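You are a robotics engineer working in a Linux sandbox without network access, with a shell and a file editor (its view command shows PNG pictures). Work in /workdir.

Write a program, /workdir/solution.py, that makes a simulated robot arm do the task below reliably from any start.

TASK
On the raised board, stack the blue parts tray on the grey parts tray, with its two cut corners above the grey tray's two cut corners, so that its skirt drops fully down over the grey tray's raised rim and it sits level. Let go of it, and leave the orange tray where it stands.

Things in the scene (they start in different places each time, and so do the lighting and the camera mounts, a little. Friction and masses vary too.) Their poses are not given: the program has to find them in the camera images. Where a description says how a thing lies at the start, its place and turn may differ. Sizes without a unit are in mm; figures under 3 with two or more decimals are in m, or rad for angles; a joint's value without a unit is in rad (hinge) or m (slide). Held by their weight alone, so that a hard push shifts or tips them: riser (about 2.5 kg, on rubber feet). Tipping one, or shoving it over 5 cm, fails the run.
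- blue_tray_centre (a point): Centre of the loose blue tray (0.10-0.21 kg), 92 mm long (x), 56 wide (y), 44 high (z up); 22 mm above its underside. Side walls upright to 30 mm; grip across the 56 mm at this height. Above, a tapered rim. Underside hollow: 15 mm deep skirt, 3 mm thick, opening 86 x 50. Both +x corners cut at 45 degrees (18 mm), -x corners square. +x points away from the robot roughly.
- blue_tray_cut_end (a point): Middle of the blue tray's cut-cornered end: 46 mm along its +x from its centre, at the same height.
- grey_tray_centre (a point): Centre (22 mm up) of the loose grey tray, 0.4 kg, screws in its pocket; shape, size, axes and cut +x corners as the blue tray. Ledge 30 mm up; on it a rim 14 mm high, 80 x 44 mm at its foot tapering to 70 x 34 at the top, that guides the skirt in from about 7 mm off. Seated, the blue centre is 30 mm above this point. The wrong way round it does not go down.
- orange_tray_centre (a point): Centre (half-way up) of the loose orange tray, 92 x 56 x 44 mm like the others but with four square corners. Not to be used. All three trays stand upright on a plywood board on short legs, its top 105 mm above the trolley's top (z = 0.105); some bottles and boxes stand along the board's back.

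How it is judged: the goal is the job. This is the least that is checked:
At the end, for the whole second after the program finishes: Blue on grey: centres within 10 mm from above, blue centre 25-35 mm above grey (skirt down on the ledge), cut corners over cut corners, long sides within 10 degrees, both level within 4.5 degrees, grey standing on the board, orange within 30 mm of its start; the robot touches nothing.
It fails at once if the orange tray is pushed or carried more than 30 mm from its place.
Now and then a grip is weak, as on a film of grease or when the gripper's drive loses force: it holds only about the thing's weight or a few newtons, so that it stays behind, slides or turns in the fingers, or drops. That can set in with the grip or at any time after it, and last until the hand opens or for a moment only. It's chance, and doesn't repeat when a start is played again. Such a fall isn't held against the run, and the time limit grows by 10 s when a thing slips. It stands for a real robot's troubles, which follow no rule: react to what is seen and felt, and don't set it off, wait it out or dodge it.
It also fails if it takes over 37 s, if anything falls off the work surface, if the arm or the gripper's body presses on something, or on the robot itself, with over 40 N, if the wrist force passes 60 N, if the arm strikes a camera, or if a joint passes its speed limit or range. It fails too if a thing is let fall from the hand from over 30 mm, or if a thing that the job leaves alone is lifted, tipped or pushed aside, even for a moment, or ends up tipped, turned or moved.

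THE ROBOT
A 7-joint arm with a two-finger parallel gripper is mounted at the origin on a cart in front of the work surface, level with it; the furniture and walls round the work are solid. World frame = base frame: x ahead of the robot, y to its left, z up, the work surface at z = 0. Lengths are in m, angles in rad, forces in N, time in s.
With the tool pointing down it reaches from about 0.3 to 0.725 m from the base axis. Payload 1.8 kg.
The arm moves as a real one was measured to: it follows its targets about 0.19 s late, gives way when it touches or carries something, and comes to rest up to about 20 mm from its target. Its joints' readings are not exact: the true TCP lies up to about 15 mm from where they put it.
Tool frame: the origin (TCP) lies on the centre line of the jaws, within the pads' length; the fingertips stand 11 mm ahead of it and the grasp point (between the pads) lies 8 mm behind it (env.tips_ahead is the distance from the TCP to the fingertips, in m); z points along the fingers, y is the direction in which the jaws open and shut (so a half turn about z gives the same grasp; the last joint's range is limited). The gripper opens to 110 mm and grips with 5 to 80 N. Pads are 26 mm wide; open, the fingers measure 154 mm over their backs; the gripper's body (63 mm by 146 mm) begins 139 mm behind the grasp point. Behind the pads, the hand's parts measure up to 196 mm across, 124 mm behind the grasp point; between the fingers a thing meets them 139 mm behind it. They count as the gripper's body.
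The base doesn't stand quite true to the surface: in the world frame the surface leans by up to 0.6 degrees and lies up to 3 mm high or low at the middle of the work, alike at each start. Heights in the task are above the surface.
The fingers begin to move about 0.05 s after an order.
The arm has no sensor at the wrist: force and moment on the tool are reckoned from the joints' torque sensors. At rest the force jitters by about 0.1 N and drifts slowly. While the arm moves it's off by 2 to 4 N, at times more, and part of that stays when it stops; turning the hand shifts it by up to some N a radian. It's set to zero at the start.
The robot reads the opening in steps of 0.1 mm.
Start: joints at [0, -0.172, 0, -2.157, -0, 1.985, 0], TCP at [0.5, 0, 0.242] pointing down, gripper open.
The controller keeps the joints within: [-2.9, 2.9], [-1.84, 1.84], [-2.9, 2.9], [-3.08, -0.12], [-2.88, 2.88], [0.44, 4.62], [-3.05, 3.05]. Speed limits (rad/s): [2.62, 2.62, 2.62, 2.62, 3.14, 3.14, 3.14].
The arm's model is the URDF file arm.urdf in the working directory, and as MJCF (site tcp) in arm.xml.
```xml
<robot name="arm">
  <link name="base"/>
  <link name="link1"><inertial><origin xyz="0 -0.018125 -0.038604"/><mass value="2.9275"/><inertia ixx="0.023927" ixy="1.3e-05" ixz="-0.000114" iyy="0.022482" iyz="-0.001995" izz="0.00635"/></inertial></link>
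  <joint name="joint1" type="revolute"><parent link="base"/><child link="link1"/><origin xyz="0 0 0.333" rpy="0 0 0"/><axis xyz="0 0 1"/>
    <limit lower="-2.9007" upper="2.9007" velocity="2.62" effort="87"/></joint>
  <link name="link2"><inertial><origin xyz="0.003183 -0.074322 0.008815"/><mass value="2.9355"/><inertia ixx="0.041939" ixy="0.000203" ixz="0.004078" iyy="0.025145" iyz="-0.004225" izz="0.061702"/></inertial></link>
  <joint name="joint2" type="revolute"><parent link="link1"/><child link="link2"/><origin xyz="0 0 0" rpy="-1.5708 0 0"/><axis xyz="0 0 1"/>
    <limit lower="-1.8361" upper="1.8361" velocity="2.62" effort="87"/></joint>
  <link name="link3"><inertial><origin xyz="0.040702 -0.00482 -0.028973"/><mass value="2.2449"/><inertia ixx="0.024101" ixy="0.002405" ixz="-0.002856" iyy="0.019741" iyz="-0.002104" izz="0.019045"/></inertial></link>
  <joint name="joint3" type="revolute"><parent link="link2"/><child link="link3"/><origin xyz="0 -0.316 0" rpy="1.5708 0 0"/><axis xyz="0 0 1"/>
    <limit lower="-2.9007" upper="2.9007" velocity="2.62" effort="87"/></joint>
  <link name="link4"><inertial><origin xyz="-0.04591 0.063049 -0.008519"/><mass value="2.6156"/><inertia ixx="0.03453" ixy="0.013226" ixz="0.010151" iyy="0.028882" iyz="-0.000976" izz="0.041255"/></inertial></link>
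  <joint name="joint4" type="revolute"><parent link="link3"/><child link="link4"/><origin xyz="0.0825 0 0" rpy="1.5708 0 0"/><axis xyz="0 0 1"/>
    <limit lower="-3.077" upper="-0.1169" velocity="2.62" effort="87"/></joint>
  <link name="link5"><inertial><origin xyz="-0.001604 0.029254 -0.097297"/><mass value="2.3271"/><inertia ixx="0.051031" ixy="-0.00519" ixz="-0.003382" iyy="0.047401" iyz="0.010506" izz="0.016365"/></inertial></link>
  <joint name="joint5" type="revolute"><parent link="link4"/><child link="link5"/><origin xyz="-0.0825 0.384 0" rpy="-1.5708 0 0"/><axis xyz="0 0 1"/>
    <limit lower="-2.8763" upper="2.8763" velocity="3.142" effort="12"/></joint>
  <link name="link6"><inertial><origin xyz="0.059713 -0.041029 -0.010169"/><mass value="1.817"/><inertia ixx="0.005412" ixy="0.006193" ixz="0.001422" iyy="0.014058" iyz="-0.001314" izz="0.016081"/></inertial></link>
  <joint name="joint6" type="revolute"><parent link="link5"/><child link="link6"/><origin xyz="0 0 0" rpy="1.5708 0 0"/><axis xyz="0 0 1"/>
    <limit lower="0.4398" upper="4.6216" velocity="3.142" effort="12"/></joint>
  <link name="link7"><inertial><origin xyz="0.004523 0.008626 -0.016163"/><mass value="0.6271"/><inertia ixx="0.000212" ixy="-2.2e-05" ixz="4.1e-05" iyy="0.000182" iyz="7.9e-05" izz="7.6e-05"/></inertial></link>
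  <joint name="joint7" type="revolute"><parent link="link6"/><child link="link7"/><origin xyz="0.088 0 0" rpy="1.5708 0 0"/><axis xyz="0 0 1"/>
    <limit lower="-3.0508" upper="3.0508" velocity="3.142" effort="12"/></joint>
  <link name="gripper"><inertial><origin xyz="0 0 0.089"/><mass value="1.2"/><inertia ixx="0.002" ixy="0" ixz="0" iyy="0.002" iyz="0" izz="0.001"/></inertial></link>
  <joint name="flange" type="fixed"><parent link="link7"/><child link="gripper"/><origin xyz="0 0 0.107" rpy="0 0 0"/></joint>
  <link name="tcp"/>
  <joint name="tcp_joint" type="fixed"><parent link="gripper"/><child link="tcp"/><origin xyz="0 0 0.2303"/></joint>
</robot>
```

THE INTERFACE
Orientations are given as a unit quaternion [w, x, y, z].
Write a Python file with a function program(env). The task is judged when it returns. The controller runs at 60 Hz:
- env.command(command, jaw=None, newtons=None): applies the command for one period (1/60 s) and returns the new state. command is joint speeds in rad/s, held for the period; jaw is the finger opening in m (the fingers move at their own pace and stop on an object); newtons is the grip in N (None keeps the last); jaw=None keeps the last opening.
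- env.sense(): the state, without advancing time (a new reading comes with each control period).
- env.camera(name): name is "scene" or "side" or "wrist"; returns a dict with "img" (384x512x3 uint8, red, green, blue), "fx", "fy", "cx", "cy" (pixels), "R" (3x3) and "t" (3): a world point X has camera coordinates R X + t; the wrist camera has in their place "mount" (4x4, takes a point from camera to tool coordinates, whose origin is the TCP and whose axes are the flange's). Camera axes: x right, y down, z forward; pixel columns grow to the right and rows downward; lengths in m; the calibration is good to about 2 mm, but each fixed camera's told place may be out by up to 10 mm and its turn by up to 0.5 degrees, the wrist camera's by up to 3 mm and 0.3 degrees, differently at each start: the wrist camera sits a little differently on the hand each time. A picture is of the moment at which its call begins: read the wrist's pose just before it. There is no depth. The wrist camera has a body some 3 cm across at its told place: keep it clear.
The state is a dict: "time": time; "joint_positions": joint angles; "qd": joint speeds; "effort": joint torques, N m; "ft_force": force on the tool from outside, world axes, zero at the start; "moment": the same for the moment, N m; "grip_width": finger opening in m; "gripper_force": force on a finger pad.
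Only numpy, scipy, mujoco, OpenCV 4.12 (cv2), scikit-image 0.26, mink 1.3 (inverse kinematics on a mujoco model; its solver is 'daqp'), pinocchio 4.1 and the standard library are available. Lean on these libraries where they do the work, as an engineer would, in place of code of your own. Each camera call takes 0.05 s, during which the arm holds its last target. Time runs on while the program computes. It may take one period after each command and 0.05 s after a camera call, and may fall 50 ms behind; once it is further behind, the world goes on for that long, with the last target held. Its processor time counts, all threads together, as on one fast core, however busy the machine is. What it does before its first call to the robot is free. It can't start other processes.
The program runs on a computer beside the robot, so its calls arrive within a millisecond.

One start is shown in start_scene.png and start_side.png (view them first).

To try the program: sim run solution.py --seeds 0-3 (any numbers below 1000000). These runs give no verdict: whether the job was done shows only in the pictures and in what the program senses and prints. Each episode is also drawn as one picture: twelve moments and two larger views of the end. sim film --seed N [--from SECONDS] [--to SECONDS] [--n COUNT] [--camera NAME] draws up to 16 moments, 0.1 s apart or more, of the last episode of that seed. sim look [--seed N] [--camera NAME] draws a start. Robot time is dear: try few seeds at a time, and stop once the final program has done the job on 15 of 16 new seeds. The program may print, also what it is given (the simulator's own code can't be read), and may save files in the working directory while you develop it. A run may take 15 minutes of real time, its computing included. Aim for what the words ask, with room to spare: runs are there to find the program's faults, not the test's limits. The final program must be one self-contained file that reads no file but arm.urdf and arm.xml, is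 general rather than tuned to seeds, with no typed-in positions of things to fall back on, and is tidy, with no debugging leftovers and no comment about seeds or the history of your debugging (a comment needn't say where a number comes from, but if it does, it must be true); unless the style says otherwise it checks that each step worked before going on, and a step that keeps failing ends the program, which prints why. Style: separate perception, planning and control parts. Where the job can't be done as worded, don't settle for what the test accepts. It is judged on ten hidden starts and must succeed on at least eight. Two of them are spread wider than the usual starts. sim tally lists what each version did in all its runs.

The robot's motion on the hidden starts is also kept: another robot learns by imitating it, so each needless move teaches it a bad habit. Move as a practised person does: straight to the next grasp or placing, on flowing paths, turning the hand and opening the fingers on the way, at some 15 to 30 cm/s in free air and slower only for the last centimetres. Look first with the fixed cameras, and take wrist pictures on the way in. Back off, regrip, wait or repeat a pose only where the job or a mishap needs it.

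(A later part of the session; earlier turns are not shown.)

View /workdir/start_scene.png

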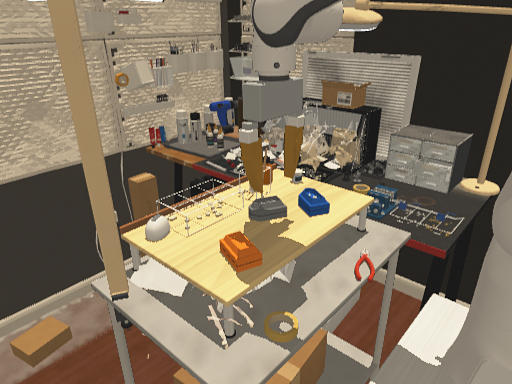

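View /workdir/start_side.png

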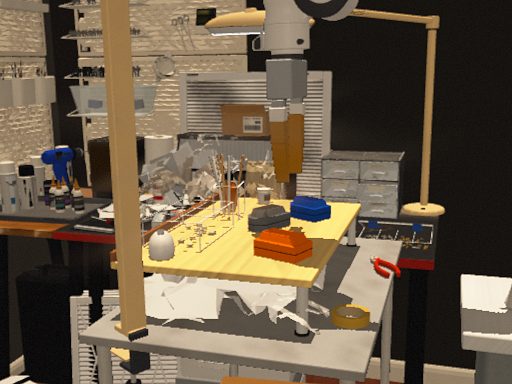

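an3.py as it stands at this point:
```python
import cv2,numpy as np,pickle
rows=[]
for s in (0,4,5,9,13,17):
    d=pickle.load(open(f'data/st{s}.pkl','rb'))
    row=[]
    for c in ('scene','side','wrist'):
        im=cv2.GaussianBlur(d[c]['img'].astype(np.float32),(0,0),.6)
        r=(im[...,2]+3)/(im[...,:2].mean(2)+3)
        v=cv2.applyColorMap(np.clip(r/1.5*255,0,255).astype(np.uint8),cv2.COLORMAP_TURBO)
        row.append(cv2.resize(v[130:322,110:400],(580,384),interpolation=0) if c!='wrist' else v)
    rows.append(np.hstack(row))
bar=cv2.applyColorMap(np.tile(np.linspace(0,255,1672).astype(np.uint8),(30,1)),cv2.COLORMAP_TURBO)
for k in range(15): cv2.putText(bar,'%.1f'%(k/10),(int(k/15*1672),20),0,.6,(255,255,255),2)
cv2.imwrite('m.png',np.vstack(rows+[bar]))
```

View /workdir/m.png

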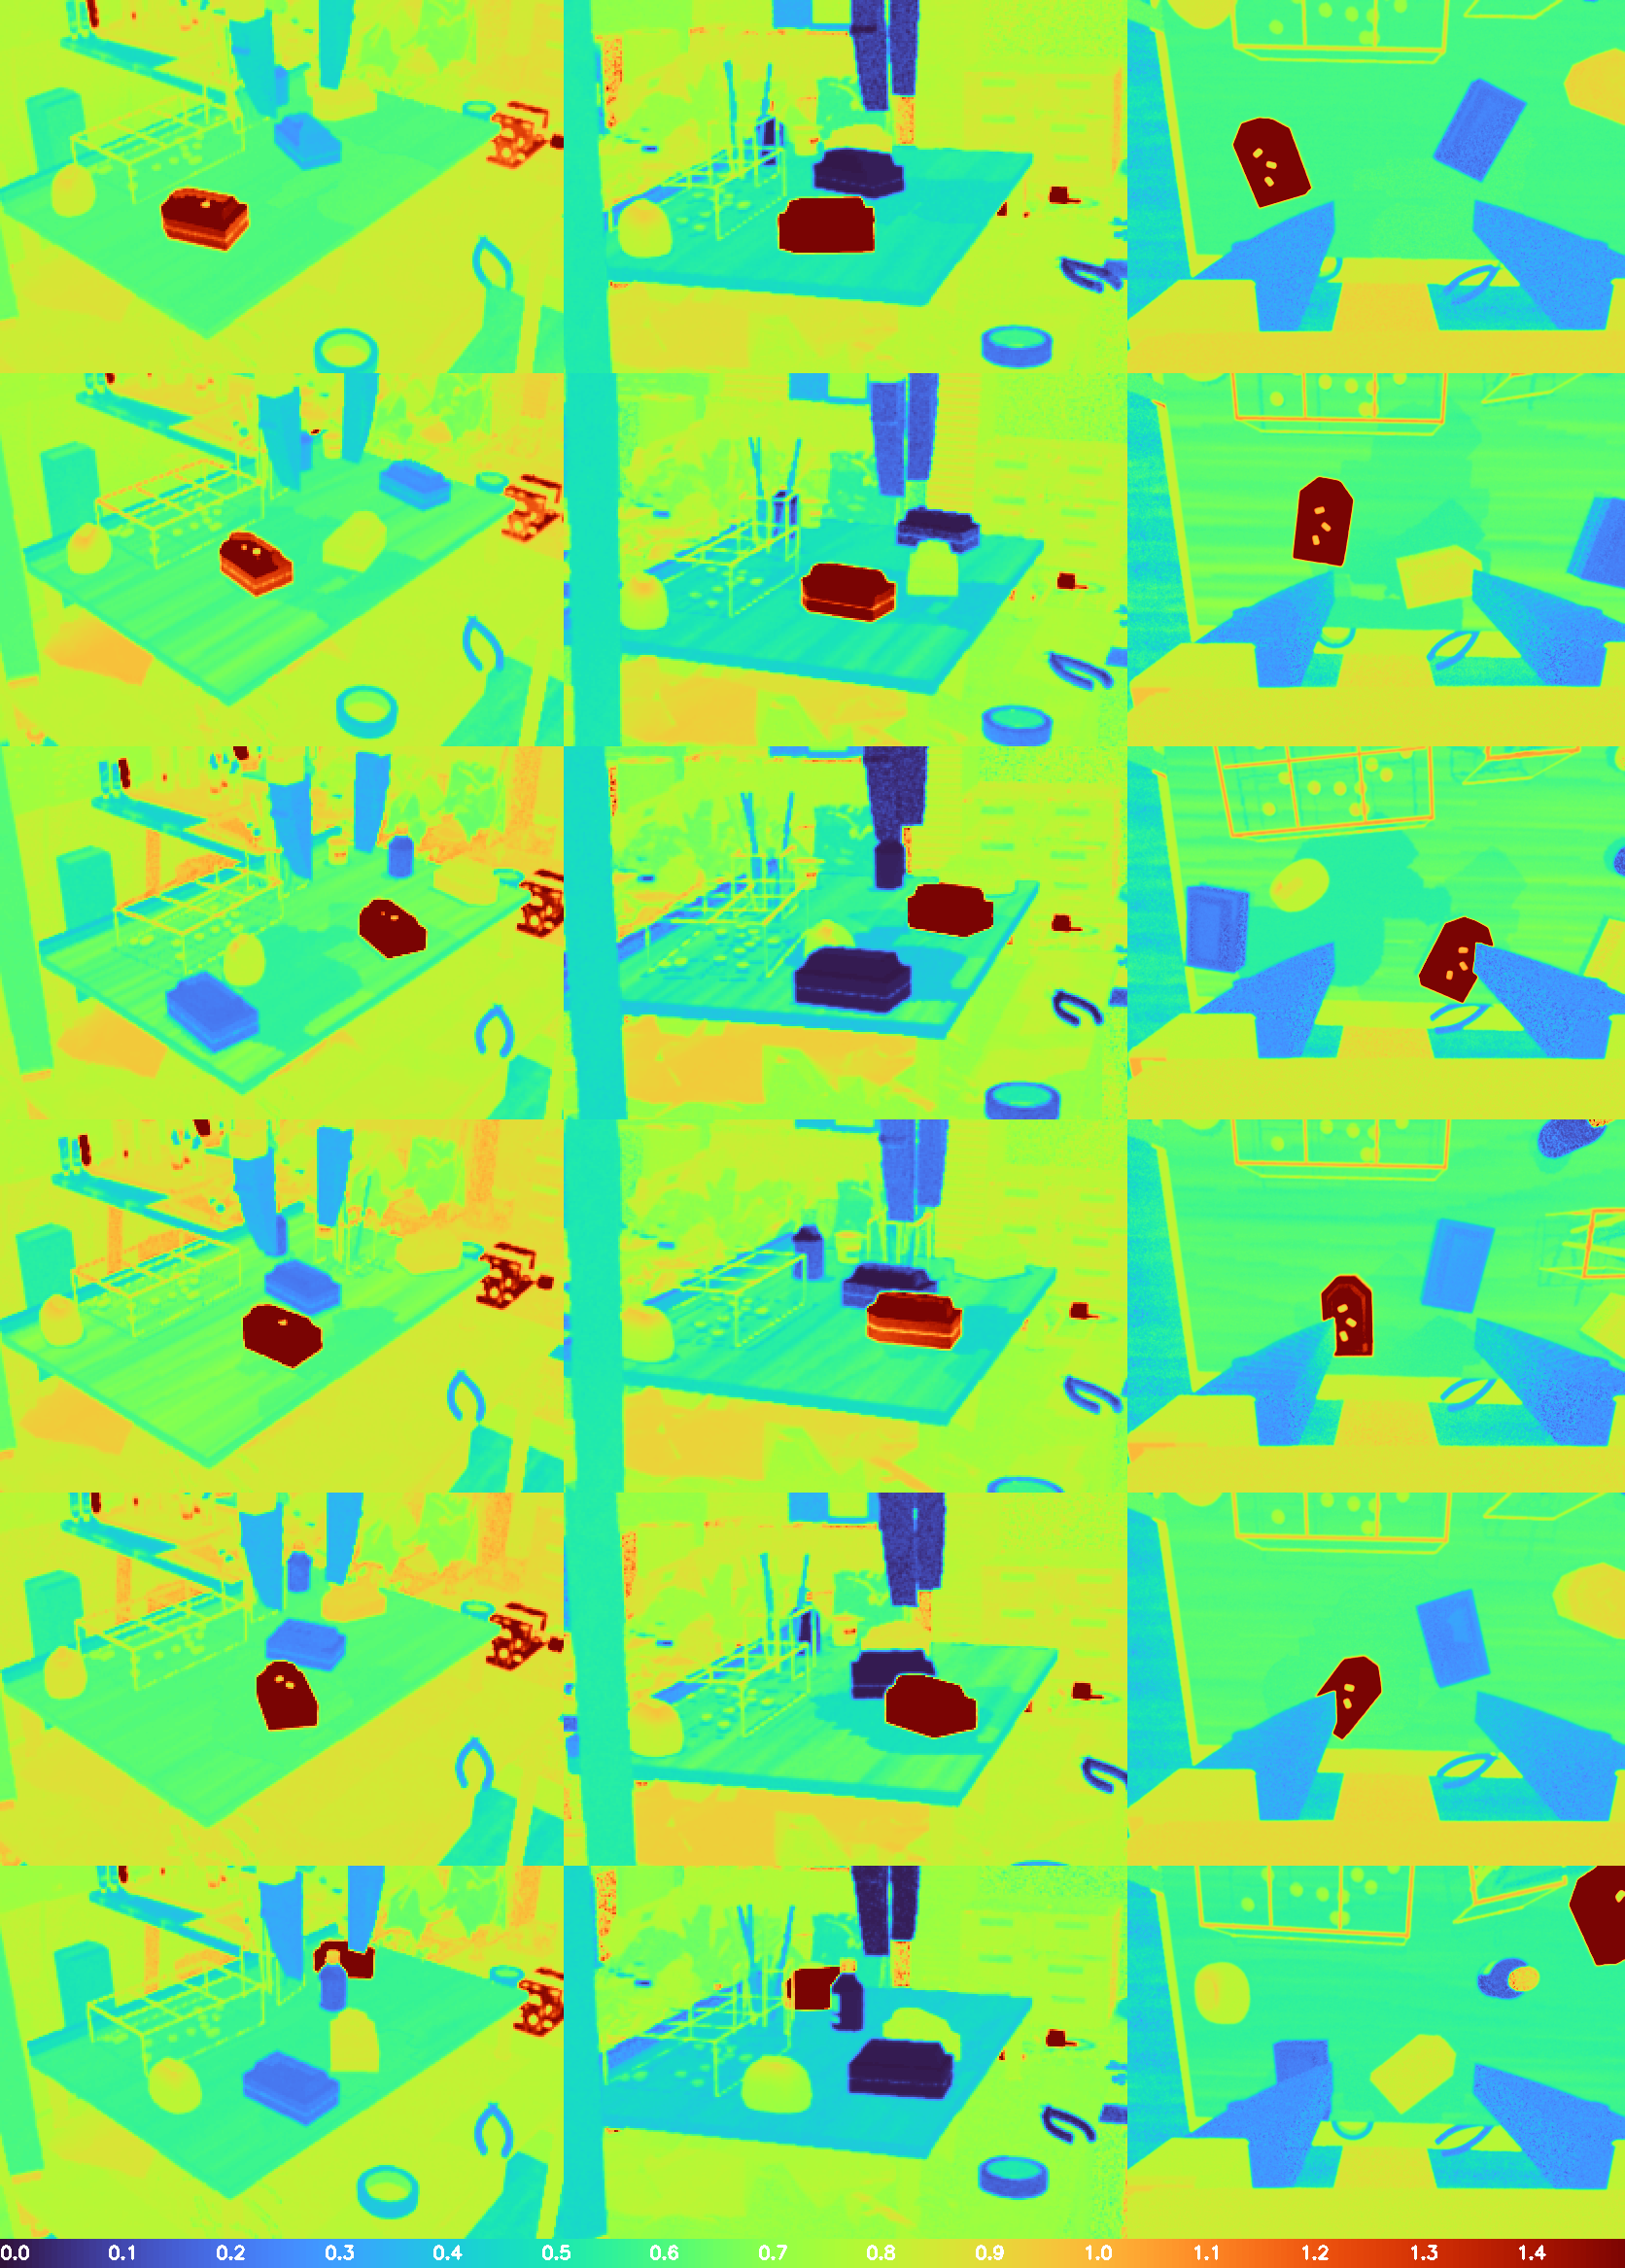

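```bash
cd /workdir; cat > p1.py <<'E'
"""Stack the blue parts tray on the grey one, cut corners over cut corners.

Perception  finds the trays by their silhouettes and follows their outlines with one Kalman
            filter, which also learns the errors of the cameras and of the joint readings.
Planning    chooses grasp, turn and carrying height, and blends minimum-jerk strokes.
Control     turns the path into joint speeds and takes out the arm's friction and sag.
Task        runs pick, place and check, and starts again from what it sees after a mishap.
"""
import copy
from collections import namedtuple

import cv2
import mink
import mujoco
import numpy as np
from scipy.spatial.transform import Rotation

cv2.setNumThreads(0)

# ======================================================================================
# Geometry
# ======================================================================================

BOARD_Z = 0.105
HALF_LENGTH, HALF_WIDTH, HALF_HEIGHT = 0.046, 0.028, 0.022
CORNER_CUT = 0.018
LEDGE_HEIGHT = 0.030
RIM_HEIGHT = 0.014
RIM_FOOT_INSET, RIM_TOP_INSET = 0.006, 0.011
PAD_HALF_WIDTH = 0.013
FINGER_THICKNESS = 0.022
TIPS_AHEAD = 0.011
REACH = 0.78

ORANGE, WOOD, GREY, BLUE = range(4)
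NAMES = {ORANGE: "orange", GREY: "grey", BLUE: "blue"}


class Failure(Exception):
    """The job cannot go on; the message says why."""


def pose(position=(0, 0, 0), turn=(0, 0, 0)):
    """A 4x4 transform from a position and a rotation vector."""
    matrix = np.eye(4)
    matrix[:3, :3] = cv2.Rodrigues(np.asarray(turn, float))[0]
    matrix[:3, 3] = position
    return matrix


def nudged(matrix, step):
    """A pose shifted by step[:3] and turned about its own origin by step[3:]."""
    result = pose(matrix[:3, 3] + step[:3], step[3:])
    result[:3, :3] = result[:3, :3] @ matrix[:3, :3]
    return result


def transform(matrix, points):
    return points @ matrix[:3, :3].T + matrix[:3, 3]


def yaw_of(matrix):
    return np.arctan2(matrix[1, 0], matrix[0, 0])


def tilt_of(matrix):
    return np.arccos(np.clip(matrix[2, 2], -1, 1))


def wrap(angle):
    return (angle + np.pi) % (2 * np.pi) - np.pi


def standing(x, y, yaw):
    """The pose of a tray that stands upright on the board."""
    return pose((x, y, BOARD_Z + HALF_HEIGHT), (0, 0, yaw))


def tray_section(kind, inset, height):
    """Corners of a tray's cross-section, in the tray's frame."""
    a, b = HALF_LENGTH - inset, HALF_WIDTH - inset
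    if kind == ORANGE:
        corners = [(-a, -b), (a, -b), (a, b), (-a, b)]
    else:
        cut = CORNER_CUT - inset * (2 - np.sqrt(2))
        corners = [(-a, -b), (a - cut, -b), (a, cut - b), (a, b - cut), (a - cut, b), (-a, b)]
    return np.array([(x, y, height - HALF_HEIGHT) for x, y in corners])


# Each tray is two convex solids: the upright body and the tapered rim.
TRAY_SOLIDS = {
    kind: (np.vstack([tray_section(kind, 0, 0), tray_section(kind, 0, LEDGE_HEIGHT)]),
           np.vstack([tray_section(kind, RIM_FOOT_INSET, LEDGE_HEIGHT),
                      tray_section(kind, RIM_TOP_INSET, LEDGE_HEIGHT + RIM_HEIGHT)]))
    for kind in NAMES}


def hand_solids(opening):
    """Convex solids, in the tool frame, that cover what the hand hides from a camera."""
    def slab(half_x, y0, y1, z):
        return [(x, y, z) for x in (-half_x, half_x) for y in (y0, y1)]

    inner = opening / 2
    finger = np.array(slab(PAD_HALF_WIDTH, inner, inner + 0.004, TIPS_AHEAD)
                      + slab(PAD_HALF_WIDTH, inner, inner + 0.022, -0.045)
                      + slab(PAD_HALF_WIDTH, inner, inner + 0.034, -0.100))
    mount = np.array(slab(0.016, inner, inner + 0.045, -0.098)
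                     + slab(0.016, inner, inner + 0.045, -0.147))
    body = np.array(slab(0.032, -0.1, 0.1, -0.145) + slab(0.032, -0.1, 0.1, -0.19))
    mirror = np.array([1, -1, 1])
    return [finger, finger * mirror, mount, mount * mirror, body]


class Kinematics:
    """Forward and inverse kinematics of the arm."""

    def __init__(self):
        self.model = mujoco.MjModel.from_xml_path("arm.xml")
        self.data = mujoco.MjData(self.model)
        self.configuration = mink.Configuration(self.model)
        self.tool_task = mink.FrameTask("tcp", "site", position_cost=1.0, orientation_cost=0.5)
        # Holding joint 3 at zero keeps the elbow in the arm's upright plane.
        self.elbow_task = mink.PostureTask(self.model, cost=[0, 0, 0.2, 0, 0, 0, 0])
        self.elbow_task.set_target(np.zeros(7))
        self.limits = [mink.ConfigurationLimit(self.model, min_distance_from_limits=0.03)]

    def forward(self, joints):
        """The tool's pose and its Jacobian in world axes."""
        self.data.qpos[:] = joints
        mujoco.mj_kinematics(self.model, self.data)
        mujoco.mj_comPos(self.model, self.data)
        tool, jacobian = np.eye(4), np.zeros((6, 7))
        tool[:3, :3] = self.data.site_xmat[0].reshape(3, 3)
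        tool[:3, 3] = self.data.site_xpos[0]
        mujoco.mj_jacSite(self.model, self.data, jacobian[:3], jacobian[3:], 0)
        return tool, jacobian

    def inverse(self, tool, joints, steps=1):
        """Joint angles for a tool pose, sought from the given ones."""
        self.configuration.update(joints)
        self.tool_task.set_target(mink.SE3.from_matrix(tool))
        for _ in range(steps):
            step = mink.solve_ik(self.configuration, [self.tool_task, self.elbow_task], 1.0,
                                 "daqp", damping=1e-5, limits=self.limits)
            self.configuration.integrate_inplace(step, 1.0)
        return self.configuration.q.copy()


# ======================================================================================
# Perception
# ======================================================================================

CAMERAS = ("scene", "side", "wrist")


def coolness(colours):
    """Blue over the mean of red and green: alike in light and in shadow."""
    return (colours[..., 2] + 3.0) / (0.5 * colours[..., 0] + 0.5 * colours[..., 1] + 3.0)


def classify(colours, wood):
    """Label colours ORANGE, WOOD, GREY or BLUE, given the coolness of the board."""
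    ratio = coolness(colours)
    labels = (ratio > wood - 0.19).astype(np.uint8) + (ratio > wood + 0.13)
    labels[colours[..., 2] > 1.3 * colours[..., 0] + 6] = BLUE
    return labels


def fill_hulls(mask, outlines, value=1):
    for points in outlines:
        hull = cv2.convexHull(np.round(np.clip(points, -4e3, 4e3) * 16).astype(np.int32))
        cv2.fillConvexPoly(mask, hull, value, shift=4)
    return mask


def sample(image, pixels, interpolation=cv2.INTER_NEAREST, outside=0):
    """Image values at a 2-D array of pixel positions."""
    return cv2.remap(image, pixels.astype(np.float32), None, interpolation,
                     borderMode=cv2.BORDER_CONSTANT, borderValue=outside)


def disc(radius):
    return cv2.getStructuringElement(cv2.MORPH_ELLIPSE, (2 * int(radius) + 1,) * 2)


class Picture:
    """One camera image with the arm's readings at that moment."""

    def __init__(self, name, shot, state):
        self.name = name
        self.image = shot["img"]
        self.shape = self.image.shape[:2]
        self.focal = np.array([shot["fx"], shot["fy"]])
        self.centre = np.array([shot["cx"], shot["cy"]])
        self.joints = np.array(state["joint_positions"])
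        self.opening = state["grip_width"]
        if name == "wrist":
            self.told_pose = np.array(shot["mount"])
        else:
            self.told_pose = pose(-shot["R"].T @ shot["t"])
            self.told_pose[:3, :3] = shot["R"].T
        self._labels = None

    def labels(self, wood):
        if self._labels is None:
            self._labels = classify(cv2.GaussianBlur(self.image, (3, 3), 0.6).astype(np.float32), wood)
        return self._labels


class View:
    """A picture seen through the present estimate of its camera's pose."""

    def __init__(self, picture, scene):
        self.picture, self.scene = picture, scene
        self.hand, self.jacobian = scene.hand(picture.joints)
        self.camera = nudged(picture.told_pose, scene.camera_errors[picture.name])
        if picture.name == "wrist":
            self.camera = self.hand @ self.camera

    def local(self, points):
        local = (points - self.camera[:3, 3]) @ self.camera[:3, :3]
        local[..., 2] = np.maximum(local[..., 2], 0.005)
        return local

    def project(self, points):
        local = self.local(points)
        return local[..., :2] / local[..., 2:] * self.picture.focal + self.picture.centre

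    def pixels_per_metre(self, point):
        return self.picture.focal[0] / self.local(point)[2]

    def tray(self, kind):
        return self.scene.tray(kind, self.hand)

    def silhouette(self, kind, tray):
        return [self.project(transform(tray, solid)) for solid in TRAY_SOLIDS[kind]]

    def hidden(self, kind=None):
        """Mask of what the hand and the trays in front of `kind` (default: all trays) cover."""
        outlines = [self.project(transform(self.hand, solid))
                    for solid in hand_solids(self.picture.opening)]
        for other in self.scene.trays:
            if other != kind and (kind not in self.scene.trays or self._in_front(other, kind)):
                outlines += self.silhouette(other, self.tray(other))
        mask = fill_hulls(np.zeros(self.picture.shape, np.uint8), outlines)
        return cv2.dilate(mask, np.ones((7, 7), np.uint8))

    def _in_front(self, kind, other):
        eye = self.camera[:3, 3]
        return (np.linalg.norm(self.tray(kind)[:3, 3] - eye)
                < np.linalg.norm(self.tray(other)[:3, 3] - eye))

    def outline(self, kind, spacing=0.004):
        """Points on a tray's outline: world places, pixels and outward image normals."""
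        solids = [transform(self.tray(kind), solid) for solid in TRAY_SOLIDS[kind]]
        images = [self.project(solid).astype(np.float32) for solid in solids]
        orders = [cv2.convexHull(image, returnPoints=False)[:, 0] for image in images]
        hulls = [image[order] for image, order in zip(images, orders)]
        sides = [np.roll(hull, -1, 0) - hull for hull in hulls]
        lengths = [np.linalg.norm(side, axis=1) + 1e-6 for side in sides]
        outward = [side[:, ::-1] * (1, -1) / length[:, None] for side, length in zip(sides, lengths)]
        step = spacing * self.pixels_per_metre(solids[0].mean(0))
        places, normals = [], []
        for this, other in ((0, 1), (1, 0)):
            counts = (np.minimum(lengths[this], 500) / step).astype(int)
            edge = np.repeat(np.arange(len(counts)), counts)
            share = (np.arange(len(edge)) - (np.cumsum(counts) - counts)[edge] + 1) / (counts[edge] + 1)
            corners = solids[this][orders[this]]
            points = corners[edge] + share[:, None] * (np.roll(corners, -1, 0) - corners)[edge]
            offsets = self.project(points)[:, None] - hulls[other]
            exposed = (offsets * outward[other]).sum(2).max(1) > 0.5
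            places.append(points[exposed])
            normals.append(outward[this][edge][exposed])
        places = np.vstack(places)
        return places, self.project(places), np.vstack(normals)

    def edge_offsets(self, kind, pixels, normals, reach, hidden):
        """How far along each normal the tray's edge really lies.

        Returns the offsets, which points could be seen, and at which an edge was found.
        """
        wood = self.scene.wood[self.picture.name]
        steps = np.arange(-reach - 3, reach + 3.1, 0.5)
        rays = pixels[:, None] + steps[:, None] * normals[:, None]
        colours = sample(self.picture.image, rays, cv2.INTER_LINEAR).astype(np.float32)
        covered = sample(hidden, rays, outside=1) > 0
        total = np.cumsum(classify(colours, wood) == kind, axis=1)
        drop = (2 * total[:, 6:-6] - total[:, :-12] - total[:, 12:]) / 6
        best = np.argmax(drop - 0.2 * np.abs(steps[6:-6]) / reach, axis=1)
        rows = np.arange(len(pixels))
        window = colours[rows[:, None], best[:, None] + np.arange(13)]
        inner, outer = window[:, 1:4].mean(1), window[:, 10:].mean(1)
        # The edge is where the colour is an even mix of the colours to either side.
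        middle = coolness((inner + outer) / 2)[:, None]
        excess = (coolness(window) - middle) * np.sign(coolness(inner)[:, None] - middle)
        cross = np.clip((excess[:, 2:11] > 0).sum(1) + 1, 2, 10)
        before, after = excess[rows, cross], excess[rows, cross + 1]
        fraction = np.clip(before / np.maximum(before - after, 1e-6), 0, 1)
        offsets = steps[best] + 0.5 * (cross + fraction)
        beyond = classify(outer, wood)
        seen = ~covered[:, len(steps) // 2]
        found = (seen & ~covered[rows, best + 6] & (drop[rows, best] > 0.6)
                 & ((beyond == WOOD) | (kind == BLUE) & (beyond != BLUE)))
        return offsets, seen, found

    def evidence(self, kind):
        """Per pixel, how much it speaks for (positive) or against lying on the tray."""
        labels = self.picture.labels(self.scene.wood[self.picture.name])
        weights = np.full(4, -0.2, np.float32)
        weights[WOOD], weights[kind] = -2.0, 1.0
        evidence = weights[labels]
        if kind == GREY:
            # Off the board nearly everything is grey, which then tells nothing.
            board = fill_hulls(np.zeros_like(labels), [self.project(self.scene.board)])
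            evidence[(board == 0) & (labels == GREY)] = 0
        hidden = self.hidden(kind) > 0
        if kind == BLUE:
            hidden &= labels != BLUE
        evidence[hidden] = 0
        return evidence


Fit = namedtuple("Fit", "seen matched")


class Scene:
    """Kalman filter over the trays' poses and the errors of joints and cameras."""

    SLOTS = {"joints": slice(0, 7), "scene": slice(7, 13), "side": slice(13, 19),
             "wrist": slice(19, 25), ORANGE: slice(25, 31), GREY: slice(31, 37), BLUE: slice(37, 43)}
    SIZE = 43
    EDGE_NOISE = 1.0        # pixels

    def __init__(self, kinematics):
        self.kinematics = kinematics
        self.joint_errors = np.zeros(7)
        self.camera_errors = {name: np.zeros(6) for name in CAMERAS}
        self.trays = {}         # world poses; the blue one is in the tool frame while held
        self.held = False
        self.wood = {}          # the board's coolness in each camera
        self.board = None       # corners of the board's top
        self.covariance = np.diag(np.square(
            [0.006] * 7 + ([0.006] * 3 + [0.005] * 3) * 2 + [0.002] * 3 + [0.003] * 3 + [1.0] * 18))

    def fork(self):
        return copy.deepcopy(self, {id(self.kinematics): self.kinematics})

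    def hand(self, joints):
        """The true tool pose and Jacobian for joint readings."""
        return self.kinematics.forward(joints + self.joint_errors)

    def tray(self, kind, hand):
        return hand @ self.trays[kind] if self.held and kind == BLUE else self.trays[kind]

    def put(self, kind, tray, spread):
        """Start a tray's estimate afresh."""
        slot = self.SLOTS[kind]
        self.trays[kind] = tray
        self.covariance[slot, :] = self.covariance[:, slot] = 0
        self.loosen(kind, spread)

    def loosen(self, key, spread):
        """Allow for a part of the state having changed by about `spread`."""
        slot = self.SLOTS[key]
        self.covariance[slot, slot] += np.diag(np.square(spread))

    def update(self, pictures, kind, reaches=(5, 3, 2)):
        """Fit a tray's outline to pictures, narrowing the search (in pixels) step by step."""
        prior = np.linalg.inv(self.covariance)
        hidden = [View(picture, self).hidden(kind) for picture in pictures]
        moved = np.zeros(self.SIZE)
        for reach in reaches:
            parts = [self._measure(View(picture, self), kind, reach, mask)
                     for picture, mask in zip(pictures, hidden)]
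            rows, offsets, seen = (np.concatenate(part) for part in zip(*parts))
            step = np.zeros(self.SIZE)
            for scale in (reach, 0.5 * reach, 0.35 * reach):
                misfit = offsets - rows @ step
                weights = 1 / (1 + (misfit / scale) ** 2) ** 2 / self.EDGE_NOISE ** 2
                information = prior + (rows.T * weights) @ rows
                step = np.linalg.solve(information, rows.T @ (weights * offsets) - prior @ moved)
            self._apply(step)
            moved += step
        self.covariance = np.linalg.inv(information)
        return Fit(int(seen.sum()), int((np.abs(offsets - rows @ step) < 1.0).sum()))

    def _measure(self, view, kind, reach, hidden):
        """Edge offsets in one view and their derivatives by the state."""
        places, pixels, normals = view.outline(kind)
        offsets, seen, found = view.edge_offsets(kind, pixels, normals, reach, hidden)
        places, local = places[found], view.local(places[found])
        across = normals[found] * view.picture.focal / local[:, 2:]
        along = -(across * local[:, :2]).sum(1) / local[:, 2]
        gradient = np.column_stack([across, along]) @ view.camera[:3, :3].T

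        def by_motion_of(body, on_hand=False):
            axes = view.hand[:3, :3] if on_hand else np.eye(3)
            return np.hstack([gradient @ axes, np.cross(places - body[:3, 3], gradient) @ axes])

        held, on_wrist = self.held and kind == BLUE, view.picture.name == "wrist"
        rows = np.zeros((len(places), self.SIZE))
        rows[:, self.SLOTS[kind]] = by_motion_of(view.tray(kind), held)
        rows[:, self.SLOTS[view.picture.name]] = -by_motion_of(view.camera, on_wrist)
        rows[:, self.SLOTS["joints"]] = (int(held) - int(on_wrist)) * by_motion_of(view.hand) @ view.jacobian
        return rows, offsets[found], seen

    def _apply(self, step):
        self.joint_errors += step[self.SLOTS["joints"]]
        for name in CAMERAS:
            self.camera_errors[name] += step[self.SLOTS[name]]
        for kind in self.trays:
            self.trays[kind] = nudged(self.trays[kind], step[self.SLOTS[kind]])


class Grid:
    """Square cells on the board's plane, covering the arm's reach."""

    CELL = 0.005
    ORIGIN = np.array([0.25, -0.5])
    SHAPE = (200, 130)      # rows along y, columns along x

    @classmethod
    def points(cls, z):
        rows, columns = np.indices(cls.SHAPE)
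        xy = np.dstack([columns, rows]) * cls.CELL + cls.ORIGIN
        return np.dstack([xy, np.full(cls.SHAPE, z)])

    @classmethod
    def mask(cls, *polygons):
        cells = [(polygon[:, :2] - cls.ORIGIN) / cls.CELL for polygon in polygons]
        return fill_hulls(np.zeros(cls.SHAPE, np.uint8), cells)


BOARD_CELLS = Grid.points(BOARD_Z)
TRAY_CELLS = Grid.points(BOARD_Z + HALF_HEIGHT)
STANDING_SPREAD = (0.015, 0.015, 0.0025, 0.006, 0.006, 0.15)


def board_coolness(view):
    """The board's colour: it is the brightest large thing in the part of its plane in reach."""
    cells = BOARD_CELLS[::2, ::2]
    colours = sample(view.picture.image, view.project(cells)).astype(np.float32)
    near = np.linalg.norm(cells[..., :2] - view.hand[:2, 3], axis=2) < 0.2
    colours = colours[near & (colours.sum(2) > 0)]
    ratios = coolness(colours)
    counts, edges = np.histogram(ratios, np.arange(0.3, 0.8, 0.02), weights=colours[:, 1] ** 2)
    peak = edges[np.argmax(np.convolve(counts, np.ones(3), "same"))] + 0.01
    return float(np.median(ratios[np.abs(ratios - peak) < 0.1]))


def find_board(view):
    """Corners of the board's top: the largest patch of wood on its plane."""
    labels = view.picture.labels(view.scene.wood[view.picture.name])
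    wood = (sample(labels, view.project(BOARD_CELLS), outside=GREY) == WOOD).astype(np.uint8)
    wood = cv2.morphologyEx(wood, cv2.MORPH_OPEN, disc(3))
    contours = cv2.findContours(wood, cv2.RETR_EXTERNAL, cv2.CHAIN_APPROX_SIMPLE)[0]
    if not contours:
        raise Failure("the board is not in sight")
    corners = cv2.boxPoints(cv2.minAreaRect(max(contours, key=cv2.contourArea)))
    return np.column_stack([corners * Grid.CELL + Grid.ORIGIN, np.full(4, BOARD_Z)])


def likely_places(views, evidences, count):
    """The places on the board around which the views show most of a tray's colour."""
    heat = np.zeros(Grid.SHAPE, np.float32)
    for view, evidence in zip(views, evidences):
        size = int(0.04 * view.pixels_per_metre(view.scene.board.mean(0)))
        heat += sample(cv2.blur(np.maximum(evidence, -0.5), (size, size)), view.project(TRAY_CELLS))
    heat = cv2.blur(heat, (5, 5))
    heat[cv2.erode(Grid.mask(views[0].scene.board), disc(2)) == 0] = -np.inf
    places = []
    for _ in range(count):
        row, column = np.unravel_index(np.argmax(heat), heat.shape)
        if places and heat[row, column] < 0.2:
            break
        places.append(TRAY_CELLS[row, column])
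        cv2.circle(heat, (int(column), int(row)), int(0.06 / Grid.CELL), -np.inf, -1)
    return places


def match_silhouettes(views, evidences, kind, place, attitudes, slack):
    """Best (score, pose) of a tray near `place` for each attitude (a pose over the origin).

    The views may disagree by `slack` metres.
    """
    span = np.arange(-0.036, 0.0361, 0.003)
    shifts = np.dstack([*np.meshgrid(span, span), np.zeros((len(span),) * 2)])
    scores = np.zeros((len(attitudes), len(span), len(span)), np.float32)
    over = pose((*place[:2], 0))
    for view, evidence in zip(views, evidences):
        centre = view.project(place)
        if not np.all((centre > -60) & (centre < np.array(view.picture.shape[::-1]) + 60)):
            continue
        resolution = 0.002      # metres per pixel of the patch
        zoom = 1 / (resolution * view.pixels_per_metre(place))
        half, margin = 36, 30
        warp = np.column_stack([zoom * np.eye(2), half + margin - zoom * centre])
        patch = cv2.warpAffine(evidence, warp, (2 * (half + margin) + 1,) * 2)
        lookup = (view.project(place + shifts) - centre) * zoom + margin
        weight = 1.5 if view.picture.name == "wrist" else 1.0
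        for index, attitude in enumerate(attitudes):
            outlines = [(points - centre) * zoom + half for points in view.silhouette(kind, over @ attitude)]
            template = fill_hulls(np.zeros((2 * half + 1,) * 2, np.float32), outlines)
            response = cv2.dilate(cv2.matchTemplate(patch, template, cv2.TM_CCORR), disc(slack / resolution))
            scores[index] += weight * resolution ** 2 * sample(response, lookup, cv2.INTER_LINEAR)
    results = []
    for attitude, score in zip(attitudes, scores):
        score = cv2.blur(score, (3, 3))
        results.append((score.max(), pose(shifts.reshape(-1, 3)[np.argmax(score)]) @ over @ attitude))
    return results


def silhouette_score(views, evidences, kind, tray):
    """Evidence inside a tray's silhouettes, as an area in square metres."""
    score = 0.0
    for view, evidence in zip(views, evidences):
        mask = fill_hulls(np.zeros(view.picture.shape, np.uint8), view.silhouette(kind, tray))
        weight = 1.5 if view.picture.name == "wrist" else 1.0
        score += weight * evidence[mask > 0].sum() / view.pixels_per_metre(tray[:3, 3]) ** 2
    return score


HALF_TURN = pose(turn=(0, 0, np.pi))


def find_tray(scene, pictures, kind, slack):
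    """Search the board for an upright tray; returns the scene with it, and the lead of
    the chosen direction of its cut end over the opposite one."""
    scene = scene.fork()
    scene.trays.pop(kind, None)
    views = [View(picture, scene) for picture in pictures]
    evidences = [view.evidence(kind) for view in views]
    attitudes = [standing(0, 0, yaw) for yaw in np.arange(0, np.pi, np.pi / 12)]
    matches = [match for place in likely_places(views, evidences, 3 if kind == GREY else 1)
               for match in match_silhouettes(views, evidences, kind, place, attitudes, slack)]
    tray = max(matches, key=lambda match: match[0])[1]
    options = []
    for guess in [tray] if kind == ORANGE else [tray, tray @ HALF_TURN]:
        option = scene.fork()
        option.put(kind, guess, STANDING_SPREAD)
        fit = option.update(pictures, kind, (10, 6, 3, 2))
        score = silhouette_score([View(picture, option) for picture in pictures], evidences,
                                 kind, option.trays[kind])
        options.append((score, option, fit))
    options.sort(key=lambda option: -option[0])
    score, scene, fit = options[0]
    DBG.append((NAMES[kind], [(round(o[0]*1e6), tuple(o[2])) for o in options]))
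    if score < 0.0008 or fit.matched < 20:
        raise Failure(f"the {NAMES[kind]} tray was not found")
    return scene, score - options[-1][0]

DBG=[]
def survey(kinematics, pictures):
    """Find the board and the three trays; the plainly coloured trays align the cameras first."""
    scene = Scene(kinematics)
    for picture in pictures:
        scene.wood[picture.name] = board_coolness(View(picture, scene))
    scene.board = find_board(View(pictures[0], scene))
    scene, _ = find_tray(scene, pictures, BLUE, 0.008)
    scene, _ = find_tray(scene, pictures, ORANGE, 0.004)
    scene.board = find_board(View(pictures[0], scene))
    return find_tray(scene, pictures, GREY, 0.002)
E
cat > viz.py <<'E'
import cv2,numpy as np
def draw(S,scene,pic,z=2,crop=None):
    v=S.View(pic,scene); im=cv2.resize(pic.image[...,::-1],None,fx=z,fy=z,interpolation=cv2.INTER_CUBIC)
    P=lambda p:np.round(((p+.5)*z-.5)).astype(np.int32)
    for k in scene.trays:
        pl,px,n=v.outline(k); o,seen,f=v.edge_offsets(k,px,n,2,v.hidden(k))
        for p,a,b in zip(px,seen,f): cv2.circle(im,tuple(P(p).tolist()),1,(0,255,0) if b else (0,0,255) if a else (255,0,255),-1)
    for s in S.hand_solids(pic.opening): cv2.polylines(im,[cv2.convexHull(P(v.project(S.transform(v.hand,s))))],True,(255,255,0),1)
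    cv2.polylines(im,[P(v.project(scene.board))],True,(255,255,255),1)
    return im
E
cat > t1.py <<'E'
import os;os.environ['OPENBLAS_NUM_THREADS']='1'
import pickle,sys,time,cv2,numpy as np,p1 as S,viz
np.set_printoptions(precision=1,suppress=True,linewidth=200)
K=S.Kinematics();rows=[]
show=[int(a) for a in sys.argv[1:]]
for s in range(20):
    d=pickle.load(open(f'data/st{s}.pkl','rb'));t=time.process_time();S.DBG.clear()
    pics=[S.Picture(c,d[c],d['s']) for c in S.CAMERAS]
    try: sc,lead=S.survey(K,pics)
    except S.Failure as e: print(s,e,S.DBG);continue
    print(s,'%.2fs'%(time.process_time()-t),[np.r_[T[:3,3]*1e3,np.degrees(S.yaw_of(T))].round().astype(int).tolist() for T in sc.trays.values()],(sc.hand(pics[0].joints)[0]-K.forward(pics[0].joints)[0])[:3,3]*1e3,S.DBG)
    if s in show:
        a=[viz.draw(S,sc,p,2 if p.name!='wrist' else 1.5) for p in pics]
        rows.append(np.hstack([a[0][220:660,180:800],a[1][220:660,200:800],a[2][:440]]))
if rows: cv2.imwrite('m.png',np.vstack(rows))
E
python t1.py 0 5 9 17
```

View /workdir/m.png

```text
0 the grey tray was not found [('blue', [(15085, (200, 170)), (12926, (197, 119))]), ('orange', [(15862, (192, 171))]), ('grey', [(10293, (132, 13)), (9991, (128, 11))])]
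1 1.59s [[556, -166, 127, 20], [471, -16, 127, 1], [556, 180, 125, 34]] [-1.3  1.8 -1.8] [('blue', [(13243, (196, 151)), (11842, (200, 123))]), ('orange', [(13947, (208, 195))]), ('grey', [(16136, (202, 197)), (13901, (205, 121))])]
2 1.17s [[456, 78, 126, -53], [470, -260, 126, 167], [538, -154, 127, -110]] [-1.   6.8 -1.5] [('blue', [(11250, (151, 151)), (9745, (146, 103))]), ('orange', [(13917, (161, 102))]), ('grey', [(14367, (182, 151)), (12895, (179, 85))])]
3 1.71s [[488, -193, 128, -43], [463, -52, 127, 1], [538, 59, 126, -42]] [-2.6  3.7 -3. ] [('blue', [(12703, (149, 121)), (11865, (152, 87))]), ('orange', [(14705, (210, 187))]), ('grey', [(14544, (181, 179)), (12042, (179, 109))])]
4 the grey tray was not found [('blue', [(12610, (194, 156)), (9813, (183, 104))]), ('orange', [(12658, (181, 124))]), ('grey', [(10505, (136, 9)), (9707, (132, 18))])]
5 1.72s [[468, -72, 126, -23], [493, 210, 125, 172], [479, -273, 129, -14]] [-0.8  5.3 -0.1] [('blue', [(14727, (178, 178)), (12488, (174, 111))]), ('orange', [(17663, (214, 183))]), ('grey', [(8109, (135, 50)), (7891, (129, 77))])]
6 1.73s [[480, 63, 127, -5], [542, 158, 127, 13], [496, -163, 128, 58]] [-1.2  4.7 -1.8] [('blue', [(13769, (177, 163)), (11659, (179, 98))]), ('orange', [(17043, (215, 204))]), ('grey', [(14984, (160, 139)), (13337, (170, 91))])]
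7 the grey tray was not found [('blue', [(9054, (192, 154)), (7796, (188, 109))]), ('orange', [(7196, (184, 116))]), ('grey', [(9817, (129, 17)), (9739, (130, 11))])]
8 1.70s [[456, -178, 129, 12], [532, 151, 126, 164], [607, -117, 127, -37]] [-1.6  2.3 -2. ] [('blue', [(11574, (158, 148)), (9910, (161, 116))]), ('orange', [(15369, (202, 195))]), ('grey', [(14778, (179, 168)), (12794, (178, 105))])]
9 the grey tray was not found [('blue', [(9239, (179, 133)), (7542, (179, 100))]), ('orange', [(7525, (163, 94))]), ('grey', [(6945, (133, 11)), (5785, (135, 10))])]
10 1.84s [[469, 44, 126, 32], [551, -50, 126, 171], [494, -180, 127, 67]] [-1.2  4.4 -0.8] [('blue', [(13495, (185, 159)), (11793, (188, 120))]), ('orange', [(12856, (165, 156))]), ('grey', [(13950, (165, 146)), (12679, (168, 88))])]
11 1.74s [[480, -126, 127, -31], [498, 165, 126, 167], [461, 57, 127, 57]] [0.2 5.3 0.6] [('blue', [(12514, (154, 138)), (10732, (158, 88))]), ('orange', [(16824, (197, 185))]), ('grey', [(12286, (164, 149)), (10695, (158, 83))])]
12 1.66s [[517, 90, 126, -23], [491, -35, 127, 2], [520, -243, 128, -121]] [-1.9  4.2 -2.3] [('blue', [(14931, (170, 170)), (13012, (178, 118))]), ('orange', [(15039, (186, 170))]), ('grey', [(12099, (148, 105)), (10357, (146, 67))])]
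13 1.56s [[472, 59, 127, -36], [538, -59, 127, 18], [584, -218, 127, 71]] [-3.9  4.4 -3.5] [('blue', [(13058, (163, 163)), (11540, (165, 96))]), ('orange', [(14531, (169, 150))]), ('grey', [(10954, (117, 97)), (10297, (123, 65))])]
14 1.58s [[550, -176, 128, 22], [507, -17, 127, 155], [523, 95, 126, -161]] [-0.6  4.8 -1.8] [('blue', [(11917, (198, 132)), (11126, (201, 103))]), ('orange', [(7563, (196, 139))]), ('grey', [(13855, (192, 173)), (11876, (186, 109))])]
15 the grey tray was not found [('blue', [(17882, (193, 193)), (15725, (196, 139))]), ('orange', [(16567, (211, 188))]), ('grey', [(10022, (133, 17)), (9943, (133, 11))])]
16 the grey tray was not found [('blue', [(14900, (195, 195)), (12875, (193, 136))]), ('orange', [(10254, (141, 118))]), ('grey', [(7693, (132, 10)), (7663, (130, 8))])]
17 1.73s [[682, -213, 122, 31], [461, 120, 129, 1], [725, 374, 126, 161]] [2.2 7.5 8.7] [('blue', [(5305, (137, 67)), (4795, (137, 61))]), ('orange', [(10501, (166, 115))]), ('grey', [(8384, (117, 22)), (8140, (121, 20))])]
18 1.64s [[476, -159, 127, 5], [518, 160, 126, 13], [524, 52, 126, -151]] [-1.9  3.9 -2.7] [('blue', [(11050, (165, 119)), (5765, (171, 105))]), ('orange', [(16003, (214, 187))]), ('grey', [(12869, (156, 156)), (10953, (156, 97))])]
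19 1.83s [[550, -236, 127, 19], [461, -26, 126, -2], [467, 109, 127, 116]] [-1.5  5.2 -2. ] [('blue', [(14895, (170, 154)), (13826, (166, 120))]), ('orange', [(14039, (208, 176))]), ('grey', [(6488, (152, 122)), (5434, (157, 80))])]
```

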